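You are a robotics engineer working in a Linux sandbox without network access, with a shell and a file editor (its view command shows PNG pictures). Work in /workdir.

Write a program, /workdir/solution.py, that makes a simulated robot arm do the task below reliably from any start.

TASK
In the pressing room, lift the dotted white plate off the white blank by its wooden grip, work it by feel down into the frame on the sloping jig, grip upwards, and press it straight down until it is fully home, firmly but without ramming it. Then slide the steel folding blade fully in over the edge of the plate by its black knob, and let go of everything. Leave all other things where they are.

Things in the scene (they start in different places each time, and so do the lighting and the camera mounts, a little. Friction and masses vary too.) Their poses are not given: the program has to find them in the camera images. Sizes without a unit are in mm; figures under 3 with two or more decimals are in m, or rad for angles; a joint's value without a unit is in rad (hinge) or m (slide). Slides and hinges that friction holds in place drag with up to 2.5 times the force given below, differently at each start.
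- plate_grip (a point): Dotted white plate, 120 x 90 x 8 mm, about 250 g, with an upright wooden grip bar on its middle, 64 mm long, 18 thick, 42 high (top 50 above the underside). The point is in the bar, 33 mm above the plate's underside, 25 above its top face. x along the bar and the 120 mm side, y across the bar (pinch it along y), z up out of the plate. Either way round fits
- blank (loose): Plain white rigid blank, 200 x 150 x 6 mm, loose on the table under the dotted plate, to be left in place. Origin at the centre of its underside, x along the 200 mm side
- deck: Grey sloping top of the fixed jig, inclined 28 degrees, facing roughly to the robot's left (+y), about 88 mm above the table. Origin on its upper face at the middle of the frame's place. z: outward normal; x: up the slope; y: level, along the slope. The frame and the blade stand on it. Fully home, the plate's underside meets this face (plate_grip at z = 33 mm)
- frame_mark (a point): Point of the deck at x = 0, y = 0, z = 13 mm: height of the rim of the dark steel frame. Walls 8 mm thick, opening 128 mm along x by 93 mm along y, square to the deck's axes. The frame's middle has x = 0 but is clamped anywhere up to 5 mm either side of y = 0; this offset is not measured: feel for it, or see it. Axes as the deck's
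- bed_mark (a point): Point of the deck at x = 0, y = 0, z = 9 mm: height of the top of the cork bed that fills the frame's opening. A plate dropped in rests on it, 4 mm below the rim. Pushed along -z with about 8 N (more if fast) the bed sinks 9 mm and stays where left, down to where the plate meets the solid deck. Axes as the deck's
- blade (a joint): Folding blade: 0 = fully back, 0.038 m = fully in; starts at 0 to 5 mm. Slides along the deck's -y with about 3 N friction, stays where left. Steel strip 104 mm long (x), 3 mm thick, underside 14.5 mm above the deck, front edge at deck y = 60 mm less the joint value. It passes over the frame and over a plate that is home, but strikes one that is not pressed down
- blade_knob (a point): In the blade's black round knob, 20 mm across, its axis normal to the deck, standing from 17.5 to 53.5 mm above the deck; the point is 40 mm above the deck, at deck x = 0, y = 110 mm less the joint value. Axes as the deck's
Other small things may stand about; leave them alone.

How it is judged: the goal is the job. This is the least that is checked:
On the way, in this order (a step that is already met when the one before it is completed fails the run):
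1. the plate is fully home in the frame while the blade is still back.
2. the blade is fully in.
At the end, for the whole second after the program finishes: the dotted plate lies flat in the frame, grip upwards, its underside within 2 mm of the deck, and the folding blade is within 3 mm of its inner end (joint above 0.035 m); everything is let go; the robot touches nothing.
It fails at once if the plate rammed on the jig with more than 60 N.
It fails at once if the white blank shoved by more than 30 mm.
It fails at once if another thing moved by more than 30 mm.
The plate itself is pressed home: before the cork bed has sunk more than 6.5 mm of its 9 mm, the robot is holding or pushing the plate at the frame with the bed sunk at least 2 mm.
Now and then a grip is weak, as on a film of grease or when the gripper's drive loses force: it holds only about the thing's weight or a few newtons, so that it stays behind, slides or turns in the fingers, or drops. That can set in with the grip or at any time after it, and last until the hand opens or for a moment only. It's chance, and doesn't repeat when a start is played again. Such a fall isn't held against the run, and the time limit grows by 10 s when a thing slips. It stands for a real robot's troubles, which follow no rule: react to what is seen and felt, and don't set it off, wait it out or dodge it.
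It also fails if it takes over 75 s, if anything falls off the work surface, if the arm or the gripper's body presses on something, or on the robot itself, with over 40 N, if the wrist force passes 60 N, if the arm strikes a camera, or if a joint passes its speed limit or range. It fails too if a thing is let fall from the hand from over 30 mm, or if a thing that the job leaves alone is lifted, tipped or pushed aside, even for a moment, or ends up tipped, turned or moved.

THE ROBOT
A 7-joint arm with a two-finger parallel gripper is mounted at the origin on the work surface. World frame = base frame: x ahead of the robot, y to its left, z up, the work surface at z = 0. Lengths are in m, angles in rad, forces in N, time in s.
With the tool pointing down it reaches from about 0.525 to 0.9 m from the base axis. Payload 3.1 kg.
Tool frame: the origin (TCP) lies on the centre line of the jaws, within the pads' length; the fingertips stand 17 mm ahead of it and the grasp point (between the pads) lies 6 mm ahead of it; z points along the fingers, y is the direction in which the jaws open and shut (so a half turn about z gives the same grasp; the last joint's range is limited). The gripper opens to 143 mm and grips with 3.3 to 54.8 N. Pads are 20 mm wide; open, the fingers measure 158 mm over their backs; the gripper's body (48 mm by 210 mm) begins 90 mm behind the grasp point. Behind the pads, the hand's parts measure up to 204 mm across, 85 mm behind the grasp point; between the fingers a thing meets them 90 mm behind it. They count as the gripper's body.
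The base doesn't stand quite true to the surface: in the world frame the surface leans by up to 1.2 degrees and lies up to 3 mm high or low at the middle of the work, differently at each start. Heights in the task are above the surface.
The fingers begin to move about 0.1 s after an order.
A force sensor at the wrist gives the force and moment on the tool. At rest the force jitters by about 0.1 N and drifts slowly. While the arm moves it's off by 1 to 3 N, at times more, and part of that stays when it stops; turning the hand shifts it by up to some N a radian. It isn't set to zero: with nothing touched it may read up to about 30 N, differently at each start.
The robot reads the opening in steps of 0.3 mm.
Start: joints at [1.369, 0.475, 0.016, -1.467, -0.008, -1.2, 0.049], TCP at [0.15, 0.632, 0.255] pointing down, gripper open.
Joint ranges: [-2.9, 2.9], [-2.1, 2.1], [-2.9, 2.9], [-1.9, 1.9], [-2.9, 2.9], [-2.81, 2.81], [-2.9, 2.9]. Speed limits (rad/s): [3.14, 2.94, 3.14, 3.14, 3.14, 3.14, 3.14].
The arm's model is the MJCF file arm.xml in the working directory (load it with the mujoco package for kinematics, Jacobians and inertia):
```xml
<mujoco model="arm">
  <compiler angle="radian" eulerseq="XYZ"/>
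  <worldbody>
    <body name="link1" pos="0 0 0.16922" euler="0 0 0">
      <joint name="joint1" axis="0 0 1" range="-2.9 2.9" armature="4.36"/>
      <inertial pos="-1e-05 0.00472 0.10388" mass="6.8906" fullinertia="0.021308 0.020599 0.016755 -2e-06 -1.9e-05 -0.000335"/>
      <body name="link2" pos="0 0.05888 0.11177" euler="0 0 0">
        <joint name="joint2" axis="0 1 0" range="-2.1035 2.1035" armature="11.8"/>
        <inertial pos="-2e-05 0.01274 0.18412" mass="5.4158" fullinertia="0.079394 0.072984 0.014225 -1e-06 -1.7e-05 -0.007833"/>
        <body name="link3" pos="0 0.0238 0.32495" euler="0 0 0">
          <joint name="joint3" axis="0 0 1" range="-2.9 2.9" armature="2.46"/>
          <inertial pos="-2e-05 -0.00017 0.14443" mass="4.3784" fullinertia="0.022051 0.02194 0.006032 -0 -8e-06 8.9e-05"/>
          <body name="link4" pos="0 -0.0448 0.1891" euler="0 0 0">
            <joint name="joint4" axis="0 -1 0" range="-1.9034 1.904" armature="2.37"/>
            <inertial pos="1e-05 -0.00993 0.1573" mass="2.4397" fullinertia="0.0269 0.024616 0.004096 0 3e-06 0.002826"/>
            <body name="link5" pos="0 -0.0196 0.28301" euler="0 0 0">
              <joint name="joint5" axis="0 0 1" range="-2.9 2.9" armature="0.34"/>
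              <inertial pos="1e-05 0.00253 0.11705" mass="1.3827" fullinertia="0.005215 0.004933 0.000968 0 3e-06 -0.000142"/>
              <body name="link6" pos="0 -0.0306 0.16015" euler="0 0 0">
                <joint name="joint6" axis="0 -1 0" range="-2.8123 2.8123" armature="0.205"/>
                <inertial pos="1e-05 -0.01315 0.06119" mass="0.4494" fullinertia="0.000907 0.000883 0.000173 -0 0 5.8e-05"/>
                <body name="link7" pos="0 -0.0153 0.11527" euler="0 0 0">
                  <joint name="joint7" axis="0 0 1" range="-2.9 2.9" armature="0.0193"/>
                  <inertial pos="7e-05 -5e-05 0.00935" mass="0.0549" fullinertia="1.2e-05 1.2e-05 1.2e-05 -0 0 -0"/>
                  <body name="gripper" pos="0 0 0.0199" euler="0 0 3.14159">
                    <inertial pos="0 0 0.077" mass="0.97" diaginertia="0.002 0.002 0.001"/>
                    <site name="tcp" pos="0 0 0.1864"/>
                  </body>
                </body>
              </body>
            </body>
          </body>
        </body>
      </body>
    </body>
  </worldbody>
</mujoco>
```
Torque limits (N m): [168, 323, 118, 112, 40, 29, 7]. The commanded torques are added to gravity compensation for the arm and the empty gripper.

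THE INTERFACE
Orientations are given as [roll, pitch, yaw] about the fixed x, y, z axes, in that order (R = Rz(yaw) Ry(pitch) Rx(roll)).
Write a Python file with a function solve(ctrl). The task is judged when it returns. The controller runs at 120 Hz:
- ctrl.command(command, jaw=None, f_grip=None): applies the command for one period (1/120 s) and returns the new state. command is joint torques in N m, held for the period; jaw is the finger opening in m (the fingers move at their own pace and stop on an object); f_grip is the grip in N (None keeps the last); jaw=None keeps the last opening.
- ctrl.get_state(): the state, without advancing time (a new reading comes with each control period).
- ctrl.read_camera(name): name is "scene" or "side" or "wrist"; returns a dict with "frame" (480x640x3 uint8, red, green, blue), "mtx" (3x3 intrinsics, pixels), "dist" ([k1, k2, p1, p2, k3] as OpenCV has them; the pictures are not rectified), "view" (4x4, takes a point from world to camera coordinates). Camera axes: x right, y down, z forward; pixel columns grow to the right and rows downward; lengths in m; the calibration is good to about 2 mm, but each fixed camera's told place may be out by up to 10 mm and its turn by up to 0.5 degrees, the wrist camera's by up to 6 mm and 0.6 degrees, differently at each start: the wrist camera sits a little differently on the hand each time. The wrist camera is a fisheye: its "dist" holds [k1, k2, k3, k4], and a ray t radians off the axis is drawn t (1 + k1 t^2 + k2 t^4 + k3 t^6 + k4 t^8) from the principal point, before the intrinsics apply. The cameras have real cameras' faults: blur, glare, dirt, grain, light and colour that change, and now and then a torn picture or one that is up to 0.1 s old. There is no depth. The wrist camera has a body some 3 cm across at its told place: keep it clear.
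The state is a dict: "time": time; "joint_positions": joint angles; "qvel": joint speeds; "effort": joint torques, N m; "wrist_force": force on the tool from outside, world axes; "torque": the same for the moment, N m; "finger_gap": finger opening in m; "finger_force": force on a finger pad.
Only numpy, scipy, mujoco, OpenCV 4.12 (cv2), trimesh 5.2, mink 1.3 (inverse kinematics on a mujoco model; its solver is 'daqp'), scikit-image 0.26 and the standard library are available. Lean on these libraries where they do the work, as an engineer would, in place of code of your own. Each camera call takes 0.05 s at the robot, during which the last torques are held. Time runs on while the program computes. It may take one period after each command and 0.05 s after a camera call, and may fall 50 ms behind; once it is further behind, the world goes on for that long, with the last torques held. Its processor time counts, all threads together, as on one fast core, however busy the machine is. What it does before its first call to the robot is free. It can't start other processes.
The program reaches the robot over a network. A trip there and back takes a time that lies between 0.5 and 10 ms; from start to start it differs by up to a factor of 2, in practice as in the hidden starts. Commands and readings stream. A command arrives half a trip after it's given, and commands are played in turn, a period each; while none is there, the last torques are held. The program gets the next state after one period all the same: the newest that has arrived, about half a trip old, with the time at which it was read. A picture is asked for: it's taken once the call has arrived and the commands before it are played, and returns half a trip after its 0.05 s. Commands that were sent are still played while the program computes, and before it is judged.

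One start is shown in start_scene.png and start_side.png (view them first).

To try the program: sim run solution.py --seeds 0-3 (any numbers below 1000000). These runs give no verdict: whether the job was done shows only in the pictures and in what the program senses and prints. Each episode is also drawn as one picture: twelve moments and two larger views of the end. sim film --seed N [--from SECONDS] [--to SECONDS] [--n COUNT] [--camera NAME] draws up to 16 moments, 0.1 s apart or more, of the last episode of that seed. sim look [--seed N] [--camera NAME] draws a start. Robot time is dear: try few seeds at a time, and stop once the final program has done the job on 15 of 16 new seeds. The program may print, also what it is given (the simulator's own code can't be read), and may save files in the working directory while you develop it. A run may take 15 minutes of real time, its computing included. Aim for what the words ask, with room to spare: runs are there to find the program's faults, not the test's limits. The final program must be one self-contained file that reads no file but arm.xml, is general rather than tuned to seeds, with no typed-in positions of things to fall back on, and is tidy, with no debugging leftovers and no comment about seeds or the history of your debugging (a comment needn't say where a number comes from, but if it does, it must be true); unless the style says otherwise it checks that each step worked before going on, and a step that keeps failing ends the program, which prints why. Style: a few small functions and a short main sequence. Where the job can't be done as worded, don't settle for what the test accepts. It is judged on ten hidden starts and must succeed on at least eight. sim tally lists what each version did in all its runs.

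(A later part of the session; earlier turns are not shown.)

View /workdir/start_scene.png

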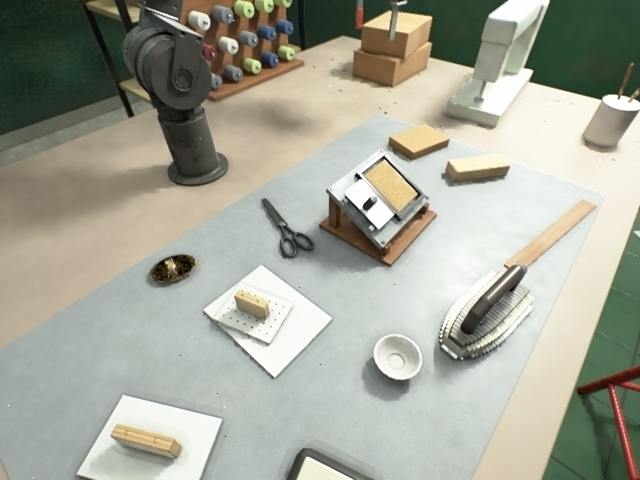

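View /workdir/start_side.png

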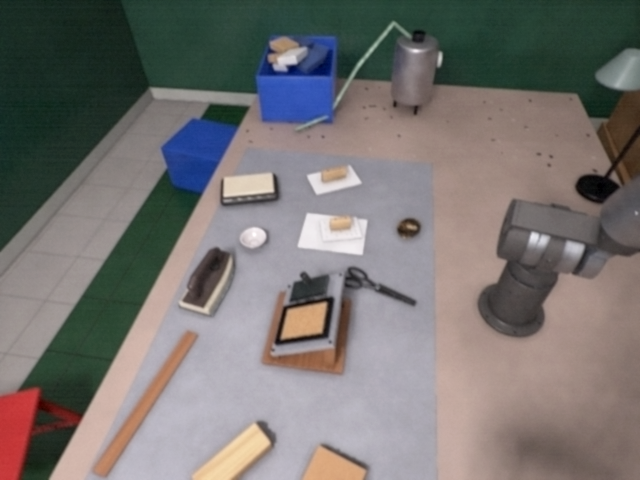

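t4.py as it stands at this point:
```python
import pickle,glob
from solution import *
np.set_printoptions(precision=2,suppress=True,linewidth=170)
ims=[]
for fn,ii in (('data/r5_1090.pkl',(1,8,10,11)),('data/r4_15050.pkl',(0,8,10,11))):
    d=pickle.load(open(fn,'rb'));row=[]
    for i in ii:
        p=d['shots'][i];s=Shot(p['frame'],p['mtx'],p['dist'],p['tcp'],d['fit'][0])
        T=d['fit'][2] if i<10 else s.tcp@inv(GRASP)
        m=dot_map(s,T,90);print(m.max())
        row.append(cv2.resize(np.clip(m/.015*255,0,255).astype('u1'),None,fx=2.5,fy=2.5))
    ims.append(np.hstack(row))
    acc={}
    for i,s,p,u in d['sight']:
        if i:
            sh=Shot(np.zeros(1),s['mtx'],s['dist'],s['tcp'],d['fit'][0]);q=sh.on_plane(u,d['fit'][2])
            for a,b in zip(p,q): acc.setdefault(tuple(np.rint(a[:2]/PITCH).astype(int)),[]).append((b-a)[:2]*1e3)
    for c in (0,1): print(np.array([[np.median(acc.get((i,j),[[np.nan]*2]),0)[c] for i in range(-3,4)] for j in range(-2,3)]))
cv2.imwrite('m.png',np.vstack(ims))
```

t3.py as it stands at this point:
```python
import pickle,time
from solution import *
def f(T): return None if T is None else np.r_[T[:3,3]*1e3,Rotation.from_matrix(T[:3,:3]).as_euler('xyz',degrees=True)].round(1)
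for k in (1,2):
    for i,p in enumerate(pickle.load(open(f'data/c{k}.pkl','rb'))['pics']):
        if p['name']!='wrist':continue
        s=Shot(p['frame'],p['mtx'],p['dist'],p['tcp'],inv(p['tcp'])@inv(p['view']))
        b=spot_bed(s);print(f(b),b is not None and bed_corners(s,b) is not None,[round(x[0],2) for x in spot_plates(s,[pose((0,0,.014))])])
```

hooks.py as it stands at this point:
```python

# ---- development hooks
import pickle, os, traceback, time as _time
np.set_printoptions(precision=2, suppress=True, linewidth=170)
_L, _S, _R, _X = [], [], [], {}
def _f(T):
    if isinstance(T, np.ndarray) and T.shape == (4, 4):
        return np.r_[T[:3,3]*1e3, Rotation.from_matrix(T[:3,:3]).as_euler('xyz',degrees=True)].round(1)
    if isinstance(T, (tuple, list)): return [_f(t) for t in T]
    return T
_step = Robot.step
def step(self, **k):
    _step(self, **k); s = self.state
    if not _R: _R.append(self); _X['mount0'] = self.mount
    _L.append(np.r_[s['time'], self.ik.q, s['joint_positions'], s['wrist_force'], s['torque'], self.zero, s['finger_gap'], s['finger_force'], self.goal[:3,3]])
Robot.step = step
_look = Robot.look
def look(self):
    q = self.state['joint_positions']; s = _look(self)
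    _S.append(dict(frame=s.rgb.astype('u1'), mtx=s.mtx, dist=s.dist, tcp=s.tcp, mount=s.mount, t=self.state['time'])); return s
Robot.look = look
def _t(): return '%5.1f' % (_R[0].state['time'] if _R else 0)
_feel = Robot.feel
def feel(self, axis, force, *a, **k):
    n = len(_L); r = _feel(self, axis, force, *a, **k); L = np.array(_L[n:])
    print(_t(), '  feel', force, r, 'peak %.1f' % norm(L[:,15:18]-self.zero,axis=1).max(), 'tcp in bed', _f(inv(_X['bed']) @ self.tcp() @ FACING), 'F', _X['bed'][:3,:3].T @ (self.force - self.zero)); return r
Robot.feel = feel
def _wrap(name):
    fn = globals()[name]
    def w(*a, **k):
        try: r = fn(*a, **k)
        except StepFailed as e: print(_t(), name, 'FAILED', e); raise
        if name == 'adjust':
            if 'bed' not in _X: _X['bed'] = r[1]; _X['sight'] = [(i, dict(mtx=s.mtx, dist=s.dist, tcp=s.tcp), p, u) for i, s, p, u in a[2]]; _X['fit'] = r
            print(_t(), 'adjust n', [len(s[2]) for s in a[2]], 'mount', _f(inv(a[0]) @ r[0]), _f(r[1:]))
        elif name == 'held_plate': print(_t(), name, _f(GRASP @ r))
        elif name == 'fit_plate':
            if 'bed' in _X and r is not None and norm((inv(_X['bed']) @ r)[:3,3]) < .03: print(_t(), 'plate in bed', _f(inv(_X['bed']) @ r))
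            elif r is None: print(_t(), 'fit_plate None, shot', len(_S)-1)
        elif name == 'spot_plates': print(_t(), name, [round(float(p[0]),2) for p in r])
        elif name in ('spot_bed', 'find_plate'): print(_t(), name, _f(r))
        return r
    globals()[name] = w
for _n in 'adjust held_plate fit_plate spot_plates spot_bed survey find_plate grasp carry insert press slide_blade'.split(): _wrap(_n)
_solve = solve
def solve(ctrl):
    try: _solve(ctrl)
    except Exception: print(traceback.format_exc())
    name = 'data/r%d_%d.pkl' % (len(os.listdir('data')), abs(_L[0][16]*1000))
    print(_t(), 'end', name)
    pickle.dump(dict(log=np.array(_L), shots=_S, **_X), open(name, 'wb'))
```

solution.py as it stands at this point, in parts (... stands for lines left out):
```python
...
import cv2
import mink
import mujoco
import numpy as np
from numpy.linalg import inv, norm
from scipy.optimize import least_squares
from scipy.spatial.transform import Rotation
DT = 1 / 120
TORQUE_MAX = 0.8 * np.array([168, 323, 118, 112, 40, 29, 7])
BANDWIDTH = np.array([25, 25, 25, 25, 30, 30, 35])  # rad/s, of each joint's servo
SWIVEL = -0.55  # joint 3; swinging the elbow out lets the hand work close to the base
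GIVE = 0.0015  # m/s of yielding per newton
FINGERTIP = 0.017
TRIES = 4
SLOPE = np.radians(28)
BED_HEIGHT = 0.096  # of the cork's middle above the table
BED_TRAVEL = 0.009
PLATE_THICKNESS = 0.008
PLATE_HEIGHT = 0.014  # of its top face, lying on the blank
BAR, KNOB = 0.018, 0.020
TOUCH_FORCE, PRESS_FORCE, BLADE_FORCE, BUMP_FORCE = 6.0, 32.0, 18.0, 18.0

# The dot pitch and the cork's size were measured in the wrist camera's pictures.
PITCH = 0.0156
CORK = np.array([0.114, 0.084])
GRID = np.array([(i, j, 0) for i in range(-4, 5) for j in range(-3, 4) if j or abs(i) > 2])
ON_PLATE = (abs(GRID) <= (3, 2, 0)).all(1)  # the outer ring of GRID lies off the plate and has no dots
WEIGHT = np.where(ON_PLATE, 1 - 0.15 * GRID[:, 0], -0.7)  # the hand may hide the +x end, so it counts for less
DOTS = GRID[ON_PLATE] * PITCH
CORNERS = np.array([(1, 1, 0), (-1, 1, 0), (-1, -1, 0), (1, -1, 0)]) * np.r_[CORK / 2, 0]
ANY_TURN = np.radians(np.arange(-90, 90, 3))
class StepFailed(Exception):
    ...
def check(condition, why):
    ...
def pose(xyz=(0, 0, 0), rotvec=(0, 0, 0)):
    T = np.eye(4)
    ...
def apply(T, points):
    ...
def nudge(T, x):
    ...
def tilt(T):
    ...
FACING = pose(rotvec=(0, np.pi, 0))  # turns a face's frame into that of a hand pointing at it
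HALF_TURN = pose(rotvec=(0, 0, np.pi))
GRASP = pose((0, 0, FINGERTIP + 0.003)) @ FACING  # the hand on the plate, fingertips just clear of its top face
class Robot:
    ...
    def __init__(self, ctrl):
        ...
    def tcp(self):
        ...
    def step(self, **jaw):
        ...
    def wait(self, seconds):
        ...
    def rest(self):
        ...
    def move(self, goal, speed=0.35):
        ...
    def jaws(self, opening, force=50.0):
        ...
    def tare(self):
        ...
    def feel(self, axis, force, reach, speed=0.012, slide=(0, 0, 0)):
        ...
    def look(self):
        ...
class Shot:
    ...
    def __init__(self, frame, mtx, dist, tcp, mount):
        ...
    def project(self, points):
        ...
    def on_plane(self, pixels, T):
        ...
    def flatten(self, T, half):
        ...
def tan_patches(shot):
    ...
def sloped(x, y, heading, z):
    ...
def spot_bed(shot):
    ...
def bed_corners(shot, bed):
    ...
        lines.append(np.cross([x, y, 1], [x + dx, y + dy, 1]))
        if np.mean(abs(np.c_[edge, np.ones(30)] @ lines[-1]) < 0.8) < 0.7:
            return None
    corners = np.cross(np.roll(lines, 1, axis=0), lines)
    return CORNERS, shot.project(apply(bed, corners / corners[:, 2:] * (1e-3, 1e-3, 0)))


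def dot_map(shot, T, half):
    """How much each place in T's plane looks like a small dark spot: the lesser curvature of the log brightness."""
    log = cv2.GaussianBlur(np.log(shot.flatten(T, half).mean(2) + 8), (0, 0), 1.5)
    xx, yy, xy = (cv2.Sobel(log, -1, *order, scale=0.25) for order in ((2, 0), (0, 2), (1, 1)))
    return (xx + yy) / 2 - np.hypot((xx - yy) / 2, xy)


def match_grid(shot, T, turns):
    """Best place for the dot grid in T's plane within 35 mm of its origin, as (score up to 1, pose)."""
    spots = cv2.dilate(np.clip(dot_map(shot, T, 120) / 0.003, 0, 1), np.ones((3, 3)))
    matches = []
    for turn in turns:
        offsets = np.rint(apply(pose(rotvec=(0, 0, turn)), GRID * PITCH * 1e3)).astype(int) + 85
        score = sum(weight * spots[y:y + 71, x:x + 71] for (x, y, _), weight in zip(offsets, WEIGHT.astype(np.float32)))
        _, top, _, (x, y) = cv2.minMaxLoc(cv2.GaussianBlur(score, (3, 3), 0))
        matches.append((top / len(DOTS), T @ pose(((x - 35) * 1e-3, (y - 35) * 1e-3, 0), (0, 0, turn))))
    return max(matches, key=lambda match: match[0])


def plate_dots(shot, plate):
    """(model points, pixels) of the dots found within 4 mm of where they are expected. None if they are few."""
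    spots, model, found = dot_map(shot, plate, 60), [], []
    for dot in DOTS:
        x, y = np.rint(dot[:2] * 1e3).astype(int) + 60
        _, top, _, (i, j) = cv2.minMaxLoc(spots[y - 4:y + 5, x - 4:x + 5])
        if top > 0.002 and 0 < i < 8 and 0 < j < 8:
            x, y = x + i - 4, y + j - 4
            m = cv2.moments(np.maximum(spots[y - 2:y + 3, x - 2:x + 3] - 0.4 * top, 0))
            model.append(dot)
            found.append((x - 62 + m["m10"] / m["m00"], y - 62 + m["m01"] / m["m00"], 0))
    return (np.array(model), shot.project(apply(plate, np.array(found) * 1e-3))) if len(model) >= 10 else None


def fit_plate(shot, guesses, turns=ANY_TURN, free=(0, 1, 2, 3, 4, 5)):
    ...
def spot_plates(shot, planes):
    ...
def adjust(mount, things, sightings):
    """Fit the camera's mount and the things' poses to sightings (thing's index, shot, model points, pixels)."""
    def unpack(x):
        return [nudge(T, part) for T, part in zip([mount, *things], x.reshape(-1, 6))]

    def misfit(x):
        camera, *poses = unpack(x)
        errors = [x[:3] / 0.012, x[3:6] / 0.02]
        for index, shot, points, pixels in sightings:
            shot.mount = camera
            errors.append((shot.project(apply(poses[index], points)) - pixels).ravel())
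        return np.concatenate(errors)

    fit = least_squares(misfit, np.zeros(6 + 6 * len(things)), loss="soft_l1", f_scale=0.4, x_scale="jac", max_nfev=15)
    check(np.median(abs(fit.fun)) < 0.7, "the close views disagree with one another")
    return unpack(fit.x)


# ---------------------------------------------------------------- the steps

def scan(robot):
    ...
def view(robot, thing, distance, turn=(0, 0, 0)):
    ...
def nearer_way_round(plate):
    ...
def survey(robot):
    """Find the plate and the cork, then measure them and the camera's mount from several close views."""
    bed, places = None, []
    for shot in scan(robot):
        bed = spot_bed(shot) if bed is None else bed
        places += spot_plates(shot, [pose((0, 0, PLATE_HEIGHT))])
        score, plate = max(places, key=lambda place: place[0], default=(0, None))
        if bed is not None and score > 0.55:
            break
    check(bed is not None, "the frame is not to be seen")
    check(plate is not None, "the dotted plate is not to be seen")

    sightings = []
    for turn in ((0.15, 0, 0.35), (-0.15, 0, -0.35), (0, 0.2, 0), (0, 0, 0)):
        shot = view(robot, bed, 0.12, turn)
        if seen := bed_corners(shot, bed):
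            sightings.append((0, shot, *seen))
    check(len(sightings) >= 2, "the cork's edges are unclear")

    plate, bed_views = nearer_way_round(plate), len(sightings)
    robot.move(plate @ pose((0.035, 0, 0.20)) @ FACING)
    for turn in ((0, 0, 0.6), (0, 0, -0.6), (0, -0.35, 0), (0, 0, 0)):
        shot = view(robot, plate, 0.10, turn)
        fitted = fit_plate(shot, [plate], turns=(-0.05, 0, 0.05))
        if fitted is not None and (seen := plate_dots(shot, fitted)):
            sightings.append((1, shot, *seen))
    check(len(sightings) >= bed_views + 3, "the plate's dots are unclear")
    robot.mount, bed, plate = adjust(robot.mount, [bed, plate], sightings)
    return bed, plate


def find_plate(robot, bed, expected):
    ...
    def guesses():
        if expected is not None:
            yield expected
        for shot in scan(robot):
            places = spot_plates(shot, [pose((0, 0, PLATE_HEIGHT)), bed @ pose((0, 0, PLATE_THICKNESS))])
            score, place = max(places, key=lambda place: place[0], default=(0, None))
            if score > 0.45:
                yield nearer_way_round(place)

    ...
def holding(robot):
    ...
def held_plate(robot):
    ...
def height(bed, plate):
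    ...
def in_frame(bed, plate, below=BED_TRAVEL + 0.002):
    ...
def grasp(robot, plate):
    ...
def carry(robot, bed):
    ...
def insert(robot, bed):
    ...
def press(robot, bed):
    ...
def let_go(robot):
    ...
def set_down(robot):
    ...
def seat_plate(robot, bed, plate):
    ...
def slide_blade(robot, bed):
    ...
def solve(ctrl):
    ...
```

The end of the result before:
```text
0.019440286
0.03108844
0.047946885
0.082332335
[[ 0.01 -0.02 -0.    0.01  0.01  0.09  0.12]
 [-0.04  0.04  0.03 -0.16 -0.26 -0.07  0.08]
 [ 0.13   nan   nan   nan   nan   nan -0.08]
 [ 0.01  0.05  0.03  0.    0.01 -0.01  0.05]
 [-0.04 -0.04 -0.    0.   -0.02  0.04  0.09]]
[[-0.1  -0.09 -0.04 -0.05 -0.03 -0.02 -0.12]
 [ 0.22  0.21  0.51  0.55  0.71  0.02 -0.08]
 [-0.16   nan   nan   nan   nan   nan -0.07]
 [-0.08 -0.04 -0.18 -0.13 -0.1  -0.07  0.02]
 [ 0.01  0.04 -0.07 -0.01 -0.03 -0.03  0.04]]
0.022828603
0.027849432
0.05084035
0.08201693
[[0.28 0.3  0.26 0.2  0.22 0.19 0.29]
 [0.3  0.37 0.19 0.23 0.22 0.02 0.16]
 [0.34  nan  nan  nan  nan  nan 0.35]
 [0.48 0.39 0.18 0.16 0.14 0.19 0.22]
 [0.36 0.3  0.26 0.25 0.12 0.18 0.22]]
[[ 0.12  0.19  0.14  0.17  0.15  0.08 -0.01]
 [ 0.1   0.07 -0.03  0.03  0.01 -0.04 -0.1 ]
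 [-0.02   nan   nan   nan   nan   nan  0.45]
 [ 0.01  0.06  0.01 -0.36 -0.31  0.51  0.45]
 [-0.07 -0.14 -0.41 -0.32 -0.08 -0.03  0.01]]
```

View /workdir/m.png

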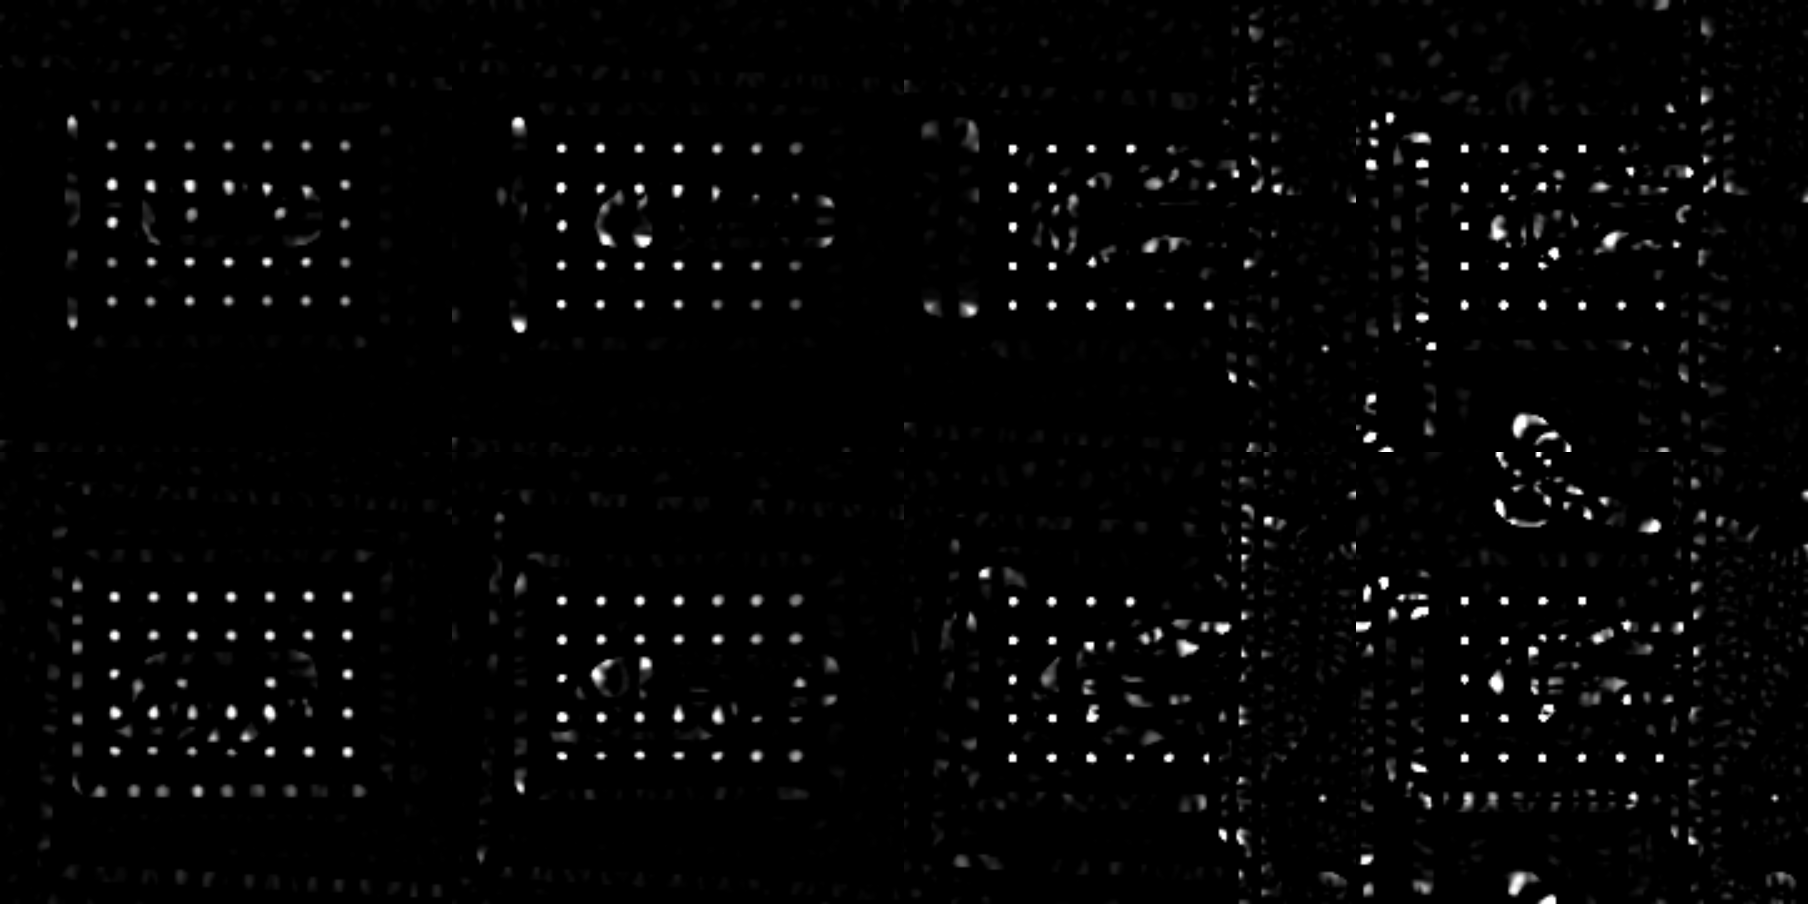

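```bash
cd /workdir; python - <<'E'
s=open('solution.py').read()
def rep(a,b):
    global s
    assert s.count(a)==1,a
    s=s.replace(a,b)
a=s.index("def dot_map");b=s.index("def match_grid")
s=s[:a]+'''def dot_map(shot, T, half):
    """How strongly each place in T's plane is a small dark spot with a light ring all round it."""
    log = cv2.GaussianBlur(np.log(shot.flatten(T, half).mean(2) + 8), (0, 0), 1.3)
    xx, yy, xy = (cv2.Sobel(log, -1, *order, scale=0.25) for order in ((2, 0), (0, 2), (1, 1)))
    curvature = (xx + yy) / 2 - np.hypot((xx - yy) / 2, xy)
    ring = cv2.erode(log, cv2.circle(np.zeros((9, 9), np.uint8), (4, 4), 4, 1))
    ringed = (ring > log + 0.015) & (ring > np.percentile(log[::4, ::4], 95) - 0.8)
    return curvature * cv2.dilate(ringed.astype(np.uint8), np.ones((5, 5)))


'''+s[b:]
rep("dot_map(shot, T, 120) / 0.003","dot_map(shot, T, 120) / 0.008")
rep("top > 0.002 and","top > 0.004 and")
rep('''    fit = least_squares(misfit, np.zeros(6 + 6 * len(things)), loss="soft_l1", f_scale=0.4, x_scale="jac", max_nfev=15)
''','''    rough = least_squares(misfit, np.zeros(6 + 6 * len(things)), x_scale="jac", max_nfev=6)
    fit = least_squares(misfit, rough.x, loss="soft_l1", f_scale=0.3, x_scale="jac", max_nfev=15)
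''')
rep("PITCH = 0.0156","PITCH = 0.0154");rep("[0.114, 0.084]","[0.113, 0.0853]")
open('solution.py','w').write(s)
E
python t4.py >/dev/null; python t3.py
cat > recal.py <<'E'
# redo sightings from the saved pictures, then free pitch / cork size
import pickle,sys
from solution import *
np.set_printoptions(precision=2,suppress=True,linewidth=190)
def f(T): return np.r_[T[:3,3]*1e3,Rotation.from_matrix(T[:3,:3]).as_euler('xyz',degrees=True)].round(1)
for fn in sys.argv[1:]:
  d=pickle.load(open(fn,'rb'));S=[]
  if 'sight' not in d: continue
  for i,s,_,_ in d['sight']:
    p=[p for p in d['shots'] if np.allclose(p['tcp'],s['tcp'])][0]
    sh=Shot(p['frame'],p['mtx'],p['dist'],p['tcp'],d['fit'][0])
    seen=plate_dots(sh,fit_plate(sh,[d['fit'][2]],[0])) if i else bed_corners(sh,d['fit'][1])
    if seen: S.append((i,sh,*seen))
  print(fn,[len(s[2]) for s in S])
  for mode in ([],[0,1,2]):
    def res(x,parts=False):
        e=np.zeros(4);e[mode]=x[18:]
        m=nudge(d['mount0'],x[:6]);P=[nudge(d['fit'][1],x[6:12]),nudge(d['fit'][2],x[12:18])];out=[]
        for i,sh,p,u in S:
            sh.mount=m;out.append((sh.project(apply(P[i],p*((1+e[0]) if i else np.r_[1+e[1:3],1])))-u).ravel())
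        if parts: return e,m,P,np.array([np.sqrt(np.mean(o**2)) for o in out])
        return np.concatenate(out+[x[:3]/.012,x[3:6]/.02])
    r=least_squares(res,np.zeros(18+len(mode)),loss='soft_l1',f_scale=.3,x_scale='jac')
    e,m,P,rms=res(r.x,True);print('  ',(1+e[:3])*np.r_[PITCH,CORK]*1e3,f(inv(d['mount0'])@m),f(P[0]),f(P[1]),rms)
E
python recal.py data/r[345]*
```

View /workdir/m.png

```text
None False []
None False [0.06, 0.52, 0.0]
None False [0.0, 0.21, 0.16]
None False [0.71, 0.16]
None False [0.81]
None False [0.53]
[ 505.5 -200.5  102.3    0.   -28.   174. ] True [0.07, 0.0, 0.0]
None False [0.12, 0.07]
[ 510.5 -198.2   98.4    0.   -28.   173.4] True [0.09, 0.03]
None False [0.0, 0.0]
[543.  185.8  97.6   0.  -28.  168.4] True [0.0, 0.0, 0.05, 0.0, 0.07]
[541.6 185.7  98.1   0.  -28.  167.1] True [0.09, 0.0, 0.36, 0.07, 0.06, 0.08]
[542.8 184.9  97.4   0.  -28.  168.6] True [0.03]
[542.9 184.6  97.2   0.  -28.  168.4] True []
[544.9 185.7  98.4   0.  -28.  168.6] True [0.03, 0.0]
None False [0.85, 0.08]
None False [0.77, 0.08]
None False [0.0, 0.05, 0.42]
data/r3_1090.pkl [4, 4, 4, 4, 25, 29, 23, 29]
   [ 15.4 113.   85.3] [-0.3  2.6 -1.3  0.1 -0.  -0. ] [541.  185.6  97.3  -0.2 -29.  168.2] [ 526.3 -183.4   17.1    0.4   -0.7  166. ] [0.18 0.2  0.33 0.25 0.26 0.27 0.35 0.31]
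   [ 15.33 111.94  84.58] [-0.3  1.7 -0.  -0.  -0.  -0. ] [541.5 185.4  98.   -0.2 -29.2 168.2] [ 526.3 -183.4   17.     0.4   -0.8  166. ] [0.17 0.21 0.17 0.24 0.26 0.27 0.35 0.31]
data/r4_15050.pkl [4, 4, 4, 4, 24, 26, 23, 27]
   [ 15.4 113.   85.3] [-1.6  2.7  1.7 -0.4 -0.2 -0.1] [ 497.7 -198.1   93.7   -1.4  -28.7  174.2] [560.8 196.7  16.9  -0.8  -0.8 161.3] [0.2  0.27 0.13 0.25 0.18 0.17 0.59 0.16]
   [ 15.46 114.09  85.99] [-1.5  4.   0.4 -0.2 -0.2 -0.1] [ 497.3 -198.    92.7   -1.4  -28.4  174.2] [560.8 196.7  17.   -0.8  -0.7 161.3] [0.14 0.17 0.12 0.19 0.18 0.17 0.58 0.16]
data/r5_1090.pkl [4, 4, 4, 4, 25, 29, 23, 28]
   [ 15.4 113.   85.3] [-0.3  2.8 -1.2  0.2 -0.  -0. ] [541.  185.6  97.2  -0.2 -28.8 168.2] [ 526.3 -183.4   17.     0.4   -0.7  166. ] [0.18 0.2  0.35 0.25 0.26 0.25 0.34 0.24]
   [ 15.34 111.9   84.59] [-0.3  1.8 -0.   0.  -0.  -0. ] [541.5 185.5  98.   -0.2 -29.1 168.2] [ 526.3 -183.4   16.9    0.4   -0.7  166. ] [0.16 0.2  0.17 0.23 0.26 0.25 0.34 0.24]
```

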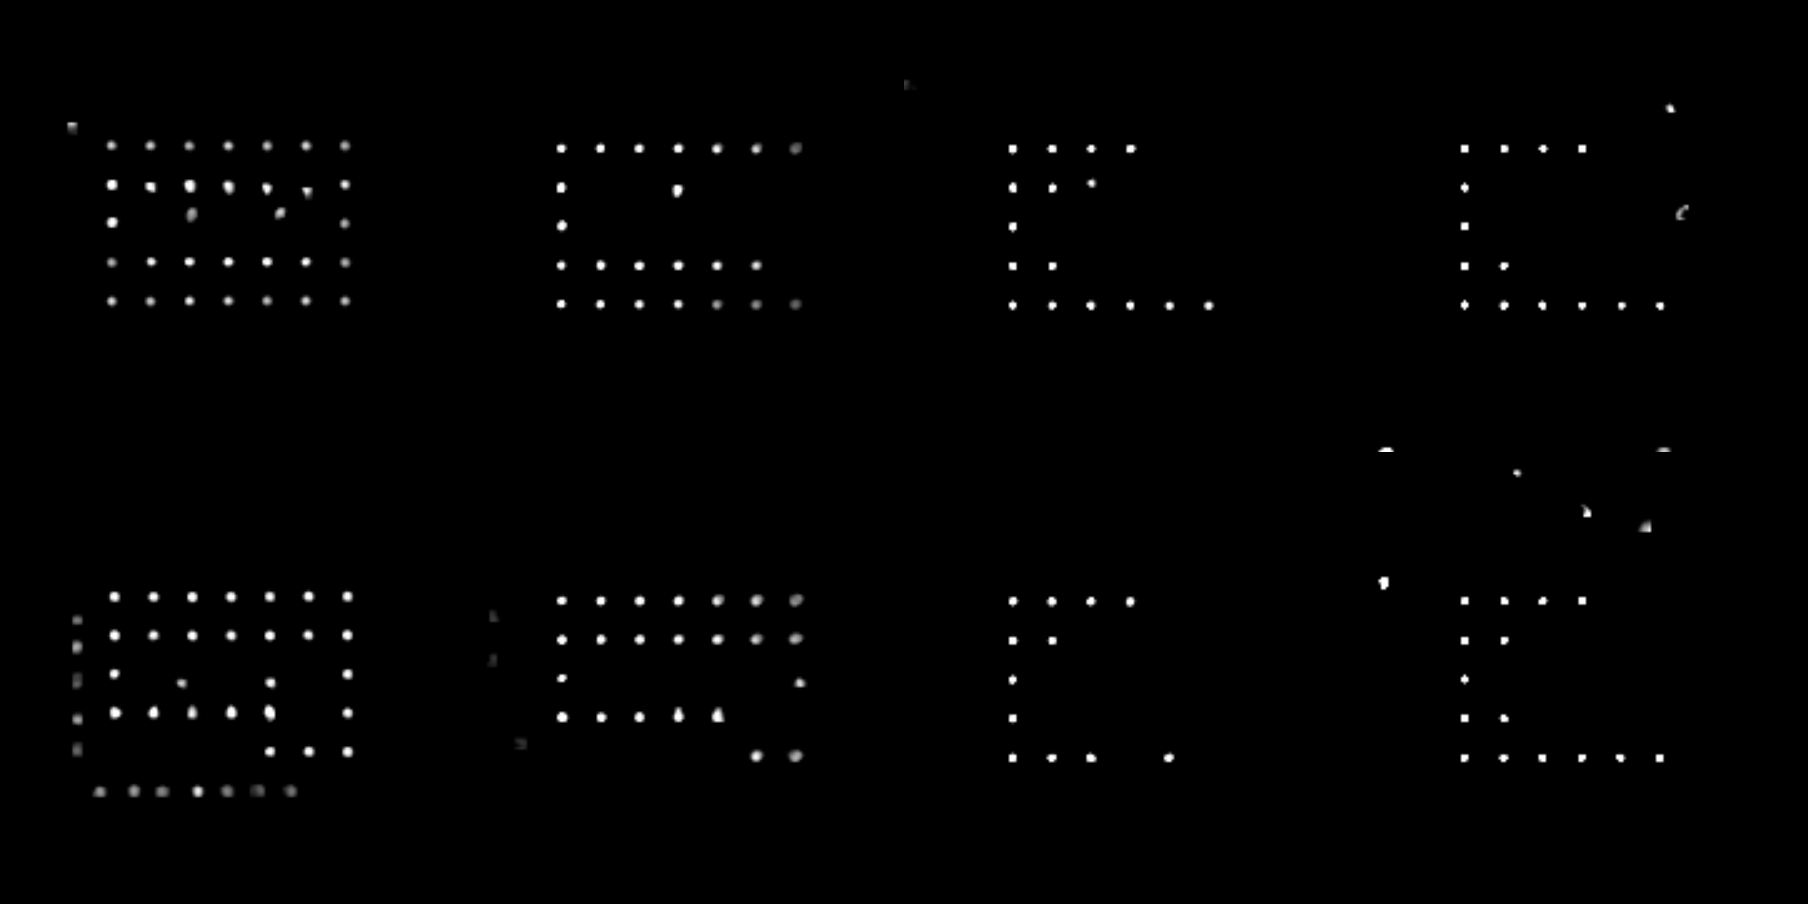

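```bash
cd /workdir; python - <<'E'
s=open('solution.py').read()
def rep(a,b):
    global s
    assert s.count(a)==1,a
    s=s.replace(a,b)
rep('''def dot_map(shot, T, half):
    """How strongly each place in T's plane is a small dark spot with a light ring all round it."""''','''def dot_map(shot, T, half, margin):
    """How strongly each place in T's plane is a small dark spot, with a ring lighter by `margin` all round it."""''')
rep("(ring > log + 0.015) & (ring > np.percentile(log[::4, ::4], 95) - 0.8)","(ring > log + margin) & (ring > np.percentile(log[::4, ::4], 95) - 1.0)")
rep("dot_map(shot, T, 120)","dot_map(shot, T, 120, 0.015)")
rep("dot_map(shot, plate, 60)","dot_map(shot, plate, 60, -0.05)")
rep("score > 0.55","score > 0.45");rep("            if score > 0.45:\n                yield","            if score > 0.25:\n                yield")
open('solution.py','w').write(s)
h=open('hooks.py').read()
h=h.replace("elif name == 'held_plate': print(_t(), name, _f(GRASP @ r))","elif name == 'held_plate': print(_t(), name, _f(GRASP @ r), _X['n'])\n        elif name == 'plate_dots': _X['n'] = r and len(r[0])").replace("'adjust held_plate","'adjust plate_dots held_plate")
open('hooks.py','w').write(h)
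E
cat solution.py hooks.py > dev.py && sim run dev.py --seeds 10-13
```

```text
seed 10: ran (37.15 s, 0.42 s of it while the program computed)
  peaks (forces smoothed over 0.04 s; joint_speed as a share of its limit): {'wrist_N': 34.02, 'joint_speed': 0.54}
  printed:
      2.1 spot_bed [539.2 180.1 101.9   0.  -28.  170.3]
      2.1 spot_plates [0.02, 0.12, 0.0, 0.13, 0.0, 0.0]
      4.1 spot_plates [0.2, 0.87, 0.13, 0.1, 0.2]
     17.2 adjust n [4, 4, 4, 4, 30, 30, 30, 30] mount [ 3.6 -2.9 -0.4 -0.1  0.  -0.1] [array([542.8, 176.5,  99.1,  -0.8, -29.4, 170.5]), array([ 540.1, -187.7,   13.6,   -0.7,   -0.3, -164.5])]
     20.1 held_plate [-0.4  0.6 -0.4  0.   0.   0. ] 18
     22.6 held_plate [-0.5  0.6 -0.2 -0.  -0.6  0. ] 20
     25.1   feel 6.0 True peak 7.7 tcp in bed [ 0.8 -0.6 27.1  0.   0.6  0. ] F [ 1.82 -0.98  7.01]
     26.5   feel 32.0 True peak 37.0 tcp in bed [ 0.7 -0.6 18.   0.1  0.7  0. ] F [ 1.11 -1.74 31.86]
     26.9   feel 0 True peak 21.5 tcp in bed [ 2.  -1.3 20.  -0.   0.4  0. ] F [ 0.2   3.26 -0.7 ]
     28.8 plate in bed [-4.2 -0.7 -1.5  0.2  0.   0. ]
     28.8 find_plate [545.9 176.8  95.7  -0.6 -29.4 170.5]
     33.4   feel 18.0 True peak 22.5 tcp in bed [-0.1 68.4 35.1  0.3  0.  -0. ] F [-2.11 21.52 -4.52]
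     34.6   feel 0 True peak 21.6 tcp in bed [-0.1 70.1 35.   0.1 -0.1  0.1] F [ 0.5   0.3  -2.89]
    Done: the plate is home and the blade is in.
     35.9 end data/r6_21605.pkl
seed 11: ran (37.29 s, 0.47 s of it while the program computed)
  peaks (forces smoothed over 0.04 s; joint_speed as a share of its limit): {'wrist_N': 33.98, 'joint_speed': 0.54}
  printed:
      2.1 spot_bed [499.3 187.2  98.3   0.  -28.  166.2]
      2.1 spot_plates [0.12, 0.0, 0.0, 0.0, 0.0]
      4.1 spot_plates [0.08, 0.0, 0.22, 0.94, 0.0, 0.11, 0.0, 0.08]
     17.3 adjust n [4, 4, 4, 4, 30, 30, 29, 30] mount [-0.7 -3.2 -0.3  0.2 -0.6 -0.4] [array([499.9, 192.8,  90.7,  -0.4, -27.2, 166.5]), array([ 503.3, -188.8,   11.8,    0.4,    0.7,  175. ])]
     20.2 held_plate [-0.2  0.3 -0.  -0.  -0.3  0. ] 20
     22.7 held_plate [-0.3  0.3 -0.2  0.  -0.3  0. ] 19
     24.9   feel 6.0 True peak 6.9 tcp in bed [ 0.4 -0.3 29.   0.   0.3 -0. ] F [-0.29 -0.77  6.51]
     26.5   feel 32.0 True peak 36.7 tcp in bed [ 0.4 -0.4 19.5  0.   0.4  0. ] F [ 0.57 -2.76 30.8 ]
     26.9   feel 0 True peak 22.1 tcp in bed [ 1.  -1.3 22.  -0.1  0.3  0.2] F [0.1  1.14 0.01]
     28.8 plate in bed [-4.5 -1.1  0.3  0.8 -0.5  0.1]
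     28.8 find_plate [504.2 192.9  88.9   0.3 -27.7 166.6]
     33.6   feel 18.0 True peak 24.2 tcp in bed [-0.  74.6 34.7 -0.2 -0.  -0.1] F [-1.92 18.21  5.32]
     34.8   feel 0 True peak 18.6 tcp in bed [-0.1 76.8 34.8  0.1 -0.   0.1] F [ 1.93  0.16 -4.68]
    Done: the plate is home and the blade is in.
     36.0 end data/r7_6428.pkl
seed 12: ran (37.2 s, 0.44 s of it while the program computed)
  peaks (forces smoothed over 0.04 s; joint_speed as a share of its limit): {'wrist_N': 34.21, 'joint_speed': 0.51}
  printed:
      2.1 spot_bed None
      2.1 spot_plates [0.67, 0.0, 0.0]
      4.0 spot_bed [ 512.  -207.7  104.5    0.   -28.   170.7]
      4.0 spot_plates [0.0, 0.09, 0.2, 0.0, 0.2]
     17.0 adjust n [4, 4, 4, 4, 30, 28, 28, 30] mount [-0.   1.2  7.5  0.1  0.1 -0.4] [array([ 508.8, -207. ,   97.6,   -0.1,  -26.6,  171. ]), array([518.7, 179.3,  12.5,   0.2,   1.1, 149.1])]
     19.9 held_plate [-0.3  0.6 -0.3  0.   0.2 -0. ] 18
     22.4 held_plate [-0.3  0.5 -0.3 -0.  -0.1 -0. ] 17
     24.7   feel 6.0 True peak 6.8 tcp in bed [ 0.3 -0.5 29.   0.   0.1 -0. ] F [-0.65 -0.99  6.46]
     26.4   feel 32.0 True peak 37.1 tcp in bed [ 0.3 -0.5 19.6  0.1  0.2  0. ] F [ 0.04 -2.96 29.1 ]
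     26.8   feel 0 True peak 16.5 tcp in bed [ 0.4 -1.3 21.8 -0.1  0.2  0. ] F [-0.1   2.24 -0.45]
     28.6 plate in bed [-4.4 -1.4  0.   0.1 -0.6 -0.1]
     28.6 find_plate [ 512.9 -206.3   95.7   -0.1  -27.2  171. ]
     33.3   feel 18.0 True peak 22.1 tcp in bed [-0.2 67.2 34.7  0.3  0.1 -0. ] F [ 0.3  21.23 -4.1 ]
     34.7   feel 0 True peak 21.8 tcp in bed [-0.1 67.6 34.7  0.1  0.   0.1] F [-2.79  0.13 -4.79]
    Done: the plate is home and the blade is in.
     35.9 end data/r8_16426.pkl
seed 13: ran (36.77 s, 0.42 s of it while the program computed)
  peaks (forces smoothed over 0.04 s; joint_speed as a share of its limit): {'wrist_N': 34.38, 'joint_speed': 0.52}
  printed:
      2.1 spot_bed None
      2.1 spot_plates [0.76, 0.0]
      4.0 spot_bed [ 499.2 -191.   101.5    0.   -28.   172.9]
      4.0 spot_plates [0.18, 0.07, 0.07, 0.0]
     16.9 adjust n [4, 4, 4, 4, 29, 29, 27, 30] mount [-2.  -0.4  6.   0.1 -0.4 -0.8] [array([ 498.9, -185.4,   94.4,   -1.3,  -29.2,  174.1]), array([558.9, 183.3,  14.3,   0.1,  -0.3, 144.4])]
     19.8 held_plate [ 0.3  1.2 -0.6  0.  -0.2  0. ] 17
     22.3 held_plate [ 0.2  1.  -0.2  0.  -0.6 -0. ] 17
     24.6   feel 6.0 True peak 6.9 tcp in bed [ 0.  -1.1 28.5  0.   0.6  0. ] F [ 1.14 -1.23  6.51]
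     26.1   feel 32.0 True peak 37.2 tcp in bed [-0.  -1.2 19.2  0.1  0.7  0. ] F [-0.18 -1.48 31.99]
     26.5   feel 0 True peak 22.5 tcp in bed [ 1.  -1.5 21.2 -0.1  0.5 -0.1] F [-0.05  5.67 -0.97]
     28.4 plate in bed [-3.9 -0.9 -0.3  0.   0.7 -0.1]
     28.4 find_plate [ 502.2 -184.8   92.3   -1.2  -28.4  174. ]
     32.9   feel 18.0 True peak 21.9 tcp in bed [-0.2 68.7 34.6  0.3  0.1 -0. ] F [-0.44 21.22 -4.56]
     34.2   feel 0 True peak 21.8 tcp in bed [-0.2 69.4 34.6  0.1 -0.   0.1] F [-2.86  0.18 -4.66]
    Done: the plate is home and the blade is in.
     35.5 end data/r9_28554.pkl
seed 10 drawn, picture: /workdir/pics/film_10_10.png
seed 11 drawn, picture: /workdir/pics/film_10_11.png
seed 12 drawn, picture: /workdir/pics/film_10_12.png
seed 13 drawn, picture: /workdir/pics/film_10_13.png
4 run
```

```bash
cd /workdir; cat > plot.py <<'E'
import sys,pickle,cv2,numpy as np
rows=[]
t0,t1=float(sys.argv[1]),float(sys.argv[2])
for fn in sys.argv[3:]:
    d=pickle.load(open(fn,'rb'));L=d['log'];R=d['bed'][:3,:3]
    gaps=np.where(np.diff(L[:,0])>.1)[0]
    print(fn,'rest drift mrad',[round(abs(L[g+1,8:15]-L[g,8:15]).max()*1e3,1) for g in gaps], 'max gap',np.diff(L[:,0]).max().round(2))
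    im=np.full((300,1800,3),255,'u1');x=(L[:,0]-t0)/(t1-t0)*1800
    for v in range(-10,60,10): cv2.line(im,(0,240-4*v),(1800,240-4*v),(220,220,220))
    for t in range(int(t0),int(t1)+1): cv2.putText(im,str(t),(int((t-t0)/(t1-t0)*1800),295),0,.4,(0,0,0))
    F=(L[:,15:18]-L[:,21:24])@R
    for y,c in ((F[:,0],(0,0,255)),(F[:,1],(0,160,0)),(F[:,2],(255,0,0)),(L[:,24]*1e3,(0,0,0)),(L[:,25],(200,0,200))):
        cv2.polylines(im,[np.c_[x,240-4*y].astype('i4')],False,c)
    rows.append(im)
cv2.imwrite('m.png',np.vstack(rows))
E
python plot.py 17 36 data/r[6789]*; python recal.py data/r[6789]*; sim tally
```

View /workdir/m.png

```text
data/r6_21605.pkl rest drift mrad [np.float64(0.0), np.float64(0.0), np.float64(0.0), np.float64(0.0), np.float64(0.0), np.float64(0.0), np.float64(0.0), np.float64(0.0), np.float64(0.0), np.float64(0.0), np.float64(0.1), np.float64(0.1), np.float64(0.0)] max gap 0.39
data/r7_6428.pkl rest drift mrad [np.float64(0.0), np.float64(0.0), np.float64(0.0), np.float64(0.0), np.float64(0.0), np.float64(0.0), np.float64(0.0), np.float64(0.0), np.float64(0.0), np.float64(0.2), np.float64(0.0), np.float64(0.1), np.float64(0.0)] max gap 0.38
data/r8_16426.pkl rest drift mrad [np.float64(0.0), np.float64(0.1), np.float64(0.0), np.float64(0.0), np.float64(0.0), np.float64(0.0), np.float64(0.0), np.float64(0.0), np.float64(0.0), np.float64(0.0), np.float64(0.0), np.float64(0.1), np.float64(0.1)] max gap 0.38
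data/r9_28554.pkl rest drift mrad [np.float64(0.0), np.float64(0.0), np.float64(0.0), np.float64(0.0), np.float64(0.0), np.float64(0.1), np.float64(0.0), np.float64(0.0), np.float64(0.0), np.float64(0.0), np.float64(0.0), np.float64(0.1), np.float64(0.0)] max gap 0.35
data/r6_21605.pkl [4, 4, 4, 4, 30, 30, 30, 30]
   [ 15.4 113.   85.3] [ 3.6 -2.9 -0.4 -0.1  0.  -0.1] [542.9 176.5  99.3  -0.8 -29.2 170.4] [ 540.1 -187.8   13.7   -0.7   -0.4 -164.5] [0.19 0.26 0.17 0.19 0.24 0.18 0.36 0.15]
   [ 15.35 112.73  85.05] [ 3.6 -2.9  0.5 -0.   0.  -0.1] [542.9 176.5  99.2  -0.7 -29.2 170.4] [ 540.1 -187.7   13.7   -0.7   -0.3 -164.5] [0.18 0.24 0.2  0.18 0.24 0.18 0.36 0.15]
data/r7_6428.pkl [4, 4, 4, 4, 30, 30, 29, 30]
   [ 15.4 113.   85.3] [-0.8 -3.  -0.3  0.3 -0.6 -0.4] [499.9 192.8  90.7  -0.1 -27.3 166.5] [ 503.3 -188.8   11.8    0.4    0.7  174.9] [0.39 0.29 0.4  0.29 0.32 0.39 0.68 0.29]
   [ 15.42 112.6   84.47] [-0.9 -3.7 -0.5  0.1 -0.5 -0.3] [500.5 192.5  91.8  -0.2 -27.3 166.5] [ 503.3 -188.7   11.7    0.4    0.7  174.9] [0.26 0.17 0.16 0.12 0.32 0.4  0.68 0.29]
data/r8_16426.pkl [4, 4, 4, 4, 30, 28, 28, 30]
   [ 15.4 113.   85.3] [-0.3  1.1  7.4  0.1  0.1 -0.4] [ 508.7 -207.1   97.5   -0.2  -26.4  171. ] [518.7 179.3  12.5   0.3   1.1 149. ] [0.29 0.37 0.62 0.24 0.24 0.6  0.26 0.31]
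   [ 15.82 114.81  87.32] [-0.2  1.   0.5 -0.1  0.2 -0.4] [ 509.4 -207.2   98.2   -0.1  -27.2  171. ] [518.7 179.2  12.4   0.3   1.  149.1] [0.1  0.21 0.33 0.18 0.24 0.6  0.25 0.31]
data/r9_28554.pkl [4, 4, 4, 4, 29, 29, 27, 30]
   [ 15.4 113.   85.3] [-1.5 -1.1  5.6 -0.2 -0.6 -0.2] [ 498.7 -185.1   95.3   -1.1  -29.3  173.3] [558.7 183.8  14.7   0.3  -0.6 143.8] [0.16 0.23 0.22 0.08 0.3  0.79 0.21 0.23]
   [ 15.72 115.14  87.02] [-1.4 -0.7  0.1 -0.3 -0.6 -0.2] [ 498.7 -185.    95.1   -1.1  -29.3  173.3] [558.6 183.9  14.7   0.3  -0.6 143.8] [0.16 0.23 0.2  0.09 0.3  0.79 0.21 0.23]
version 1, grab.py: 1 runs, on seeds 1; peak wrist force 0 N, highest fall 0 mm, largest shift of a thing to be left alone 0 mm
version 2, collect.py: 2 runs, on seeds 4-5; peak wrist force 2 N, highest fall 0 mm, largest shift of a thing to be left alone 0 mm
version 3, dev.py: 1 runs, on seeds 4; peak wrist force 3 N, highest fall 0 mm, largest shift of a thing to be left alone 0 mm
version 4, dev.py: 2 runs, on seeds 4-5; peak wrist force 35 N, highest fall 2 mm, largest shift of a thing to be left alone 0 mm
version 5, dev.py: 4 runs, on seeds 10-13; peak wrist force 34 N, highest fall 1 mm, largest shift of a thing to be left alone 0 mm
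The program as it stands hasn't run.
```

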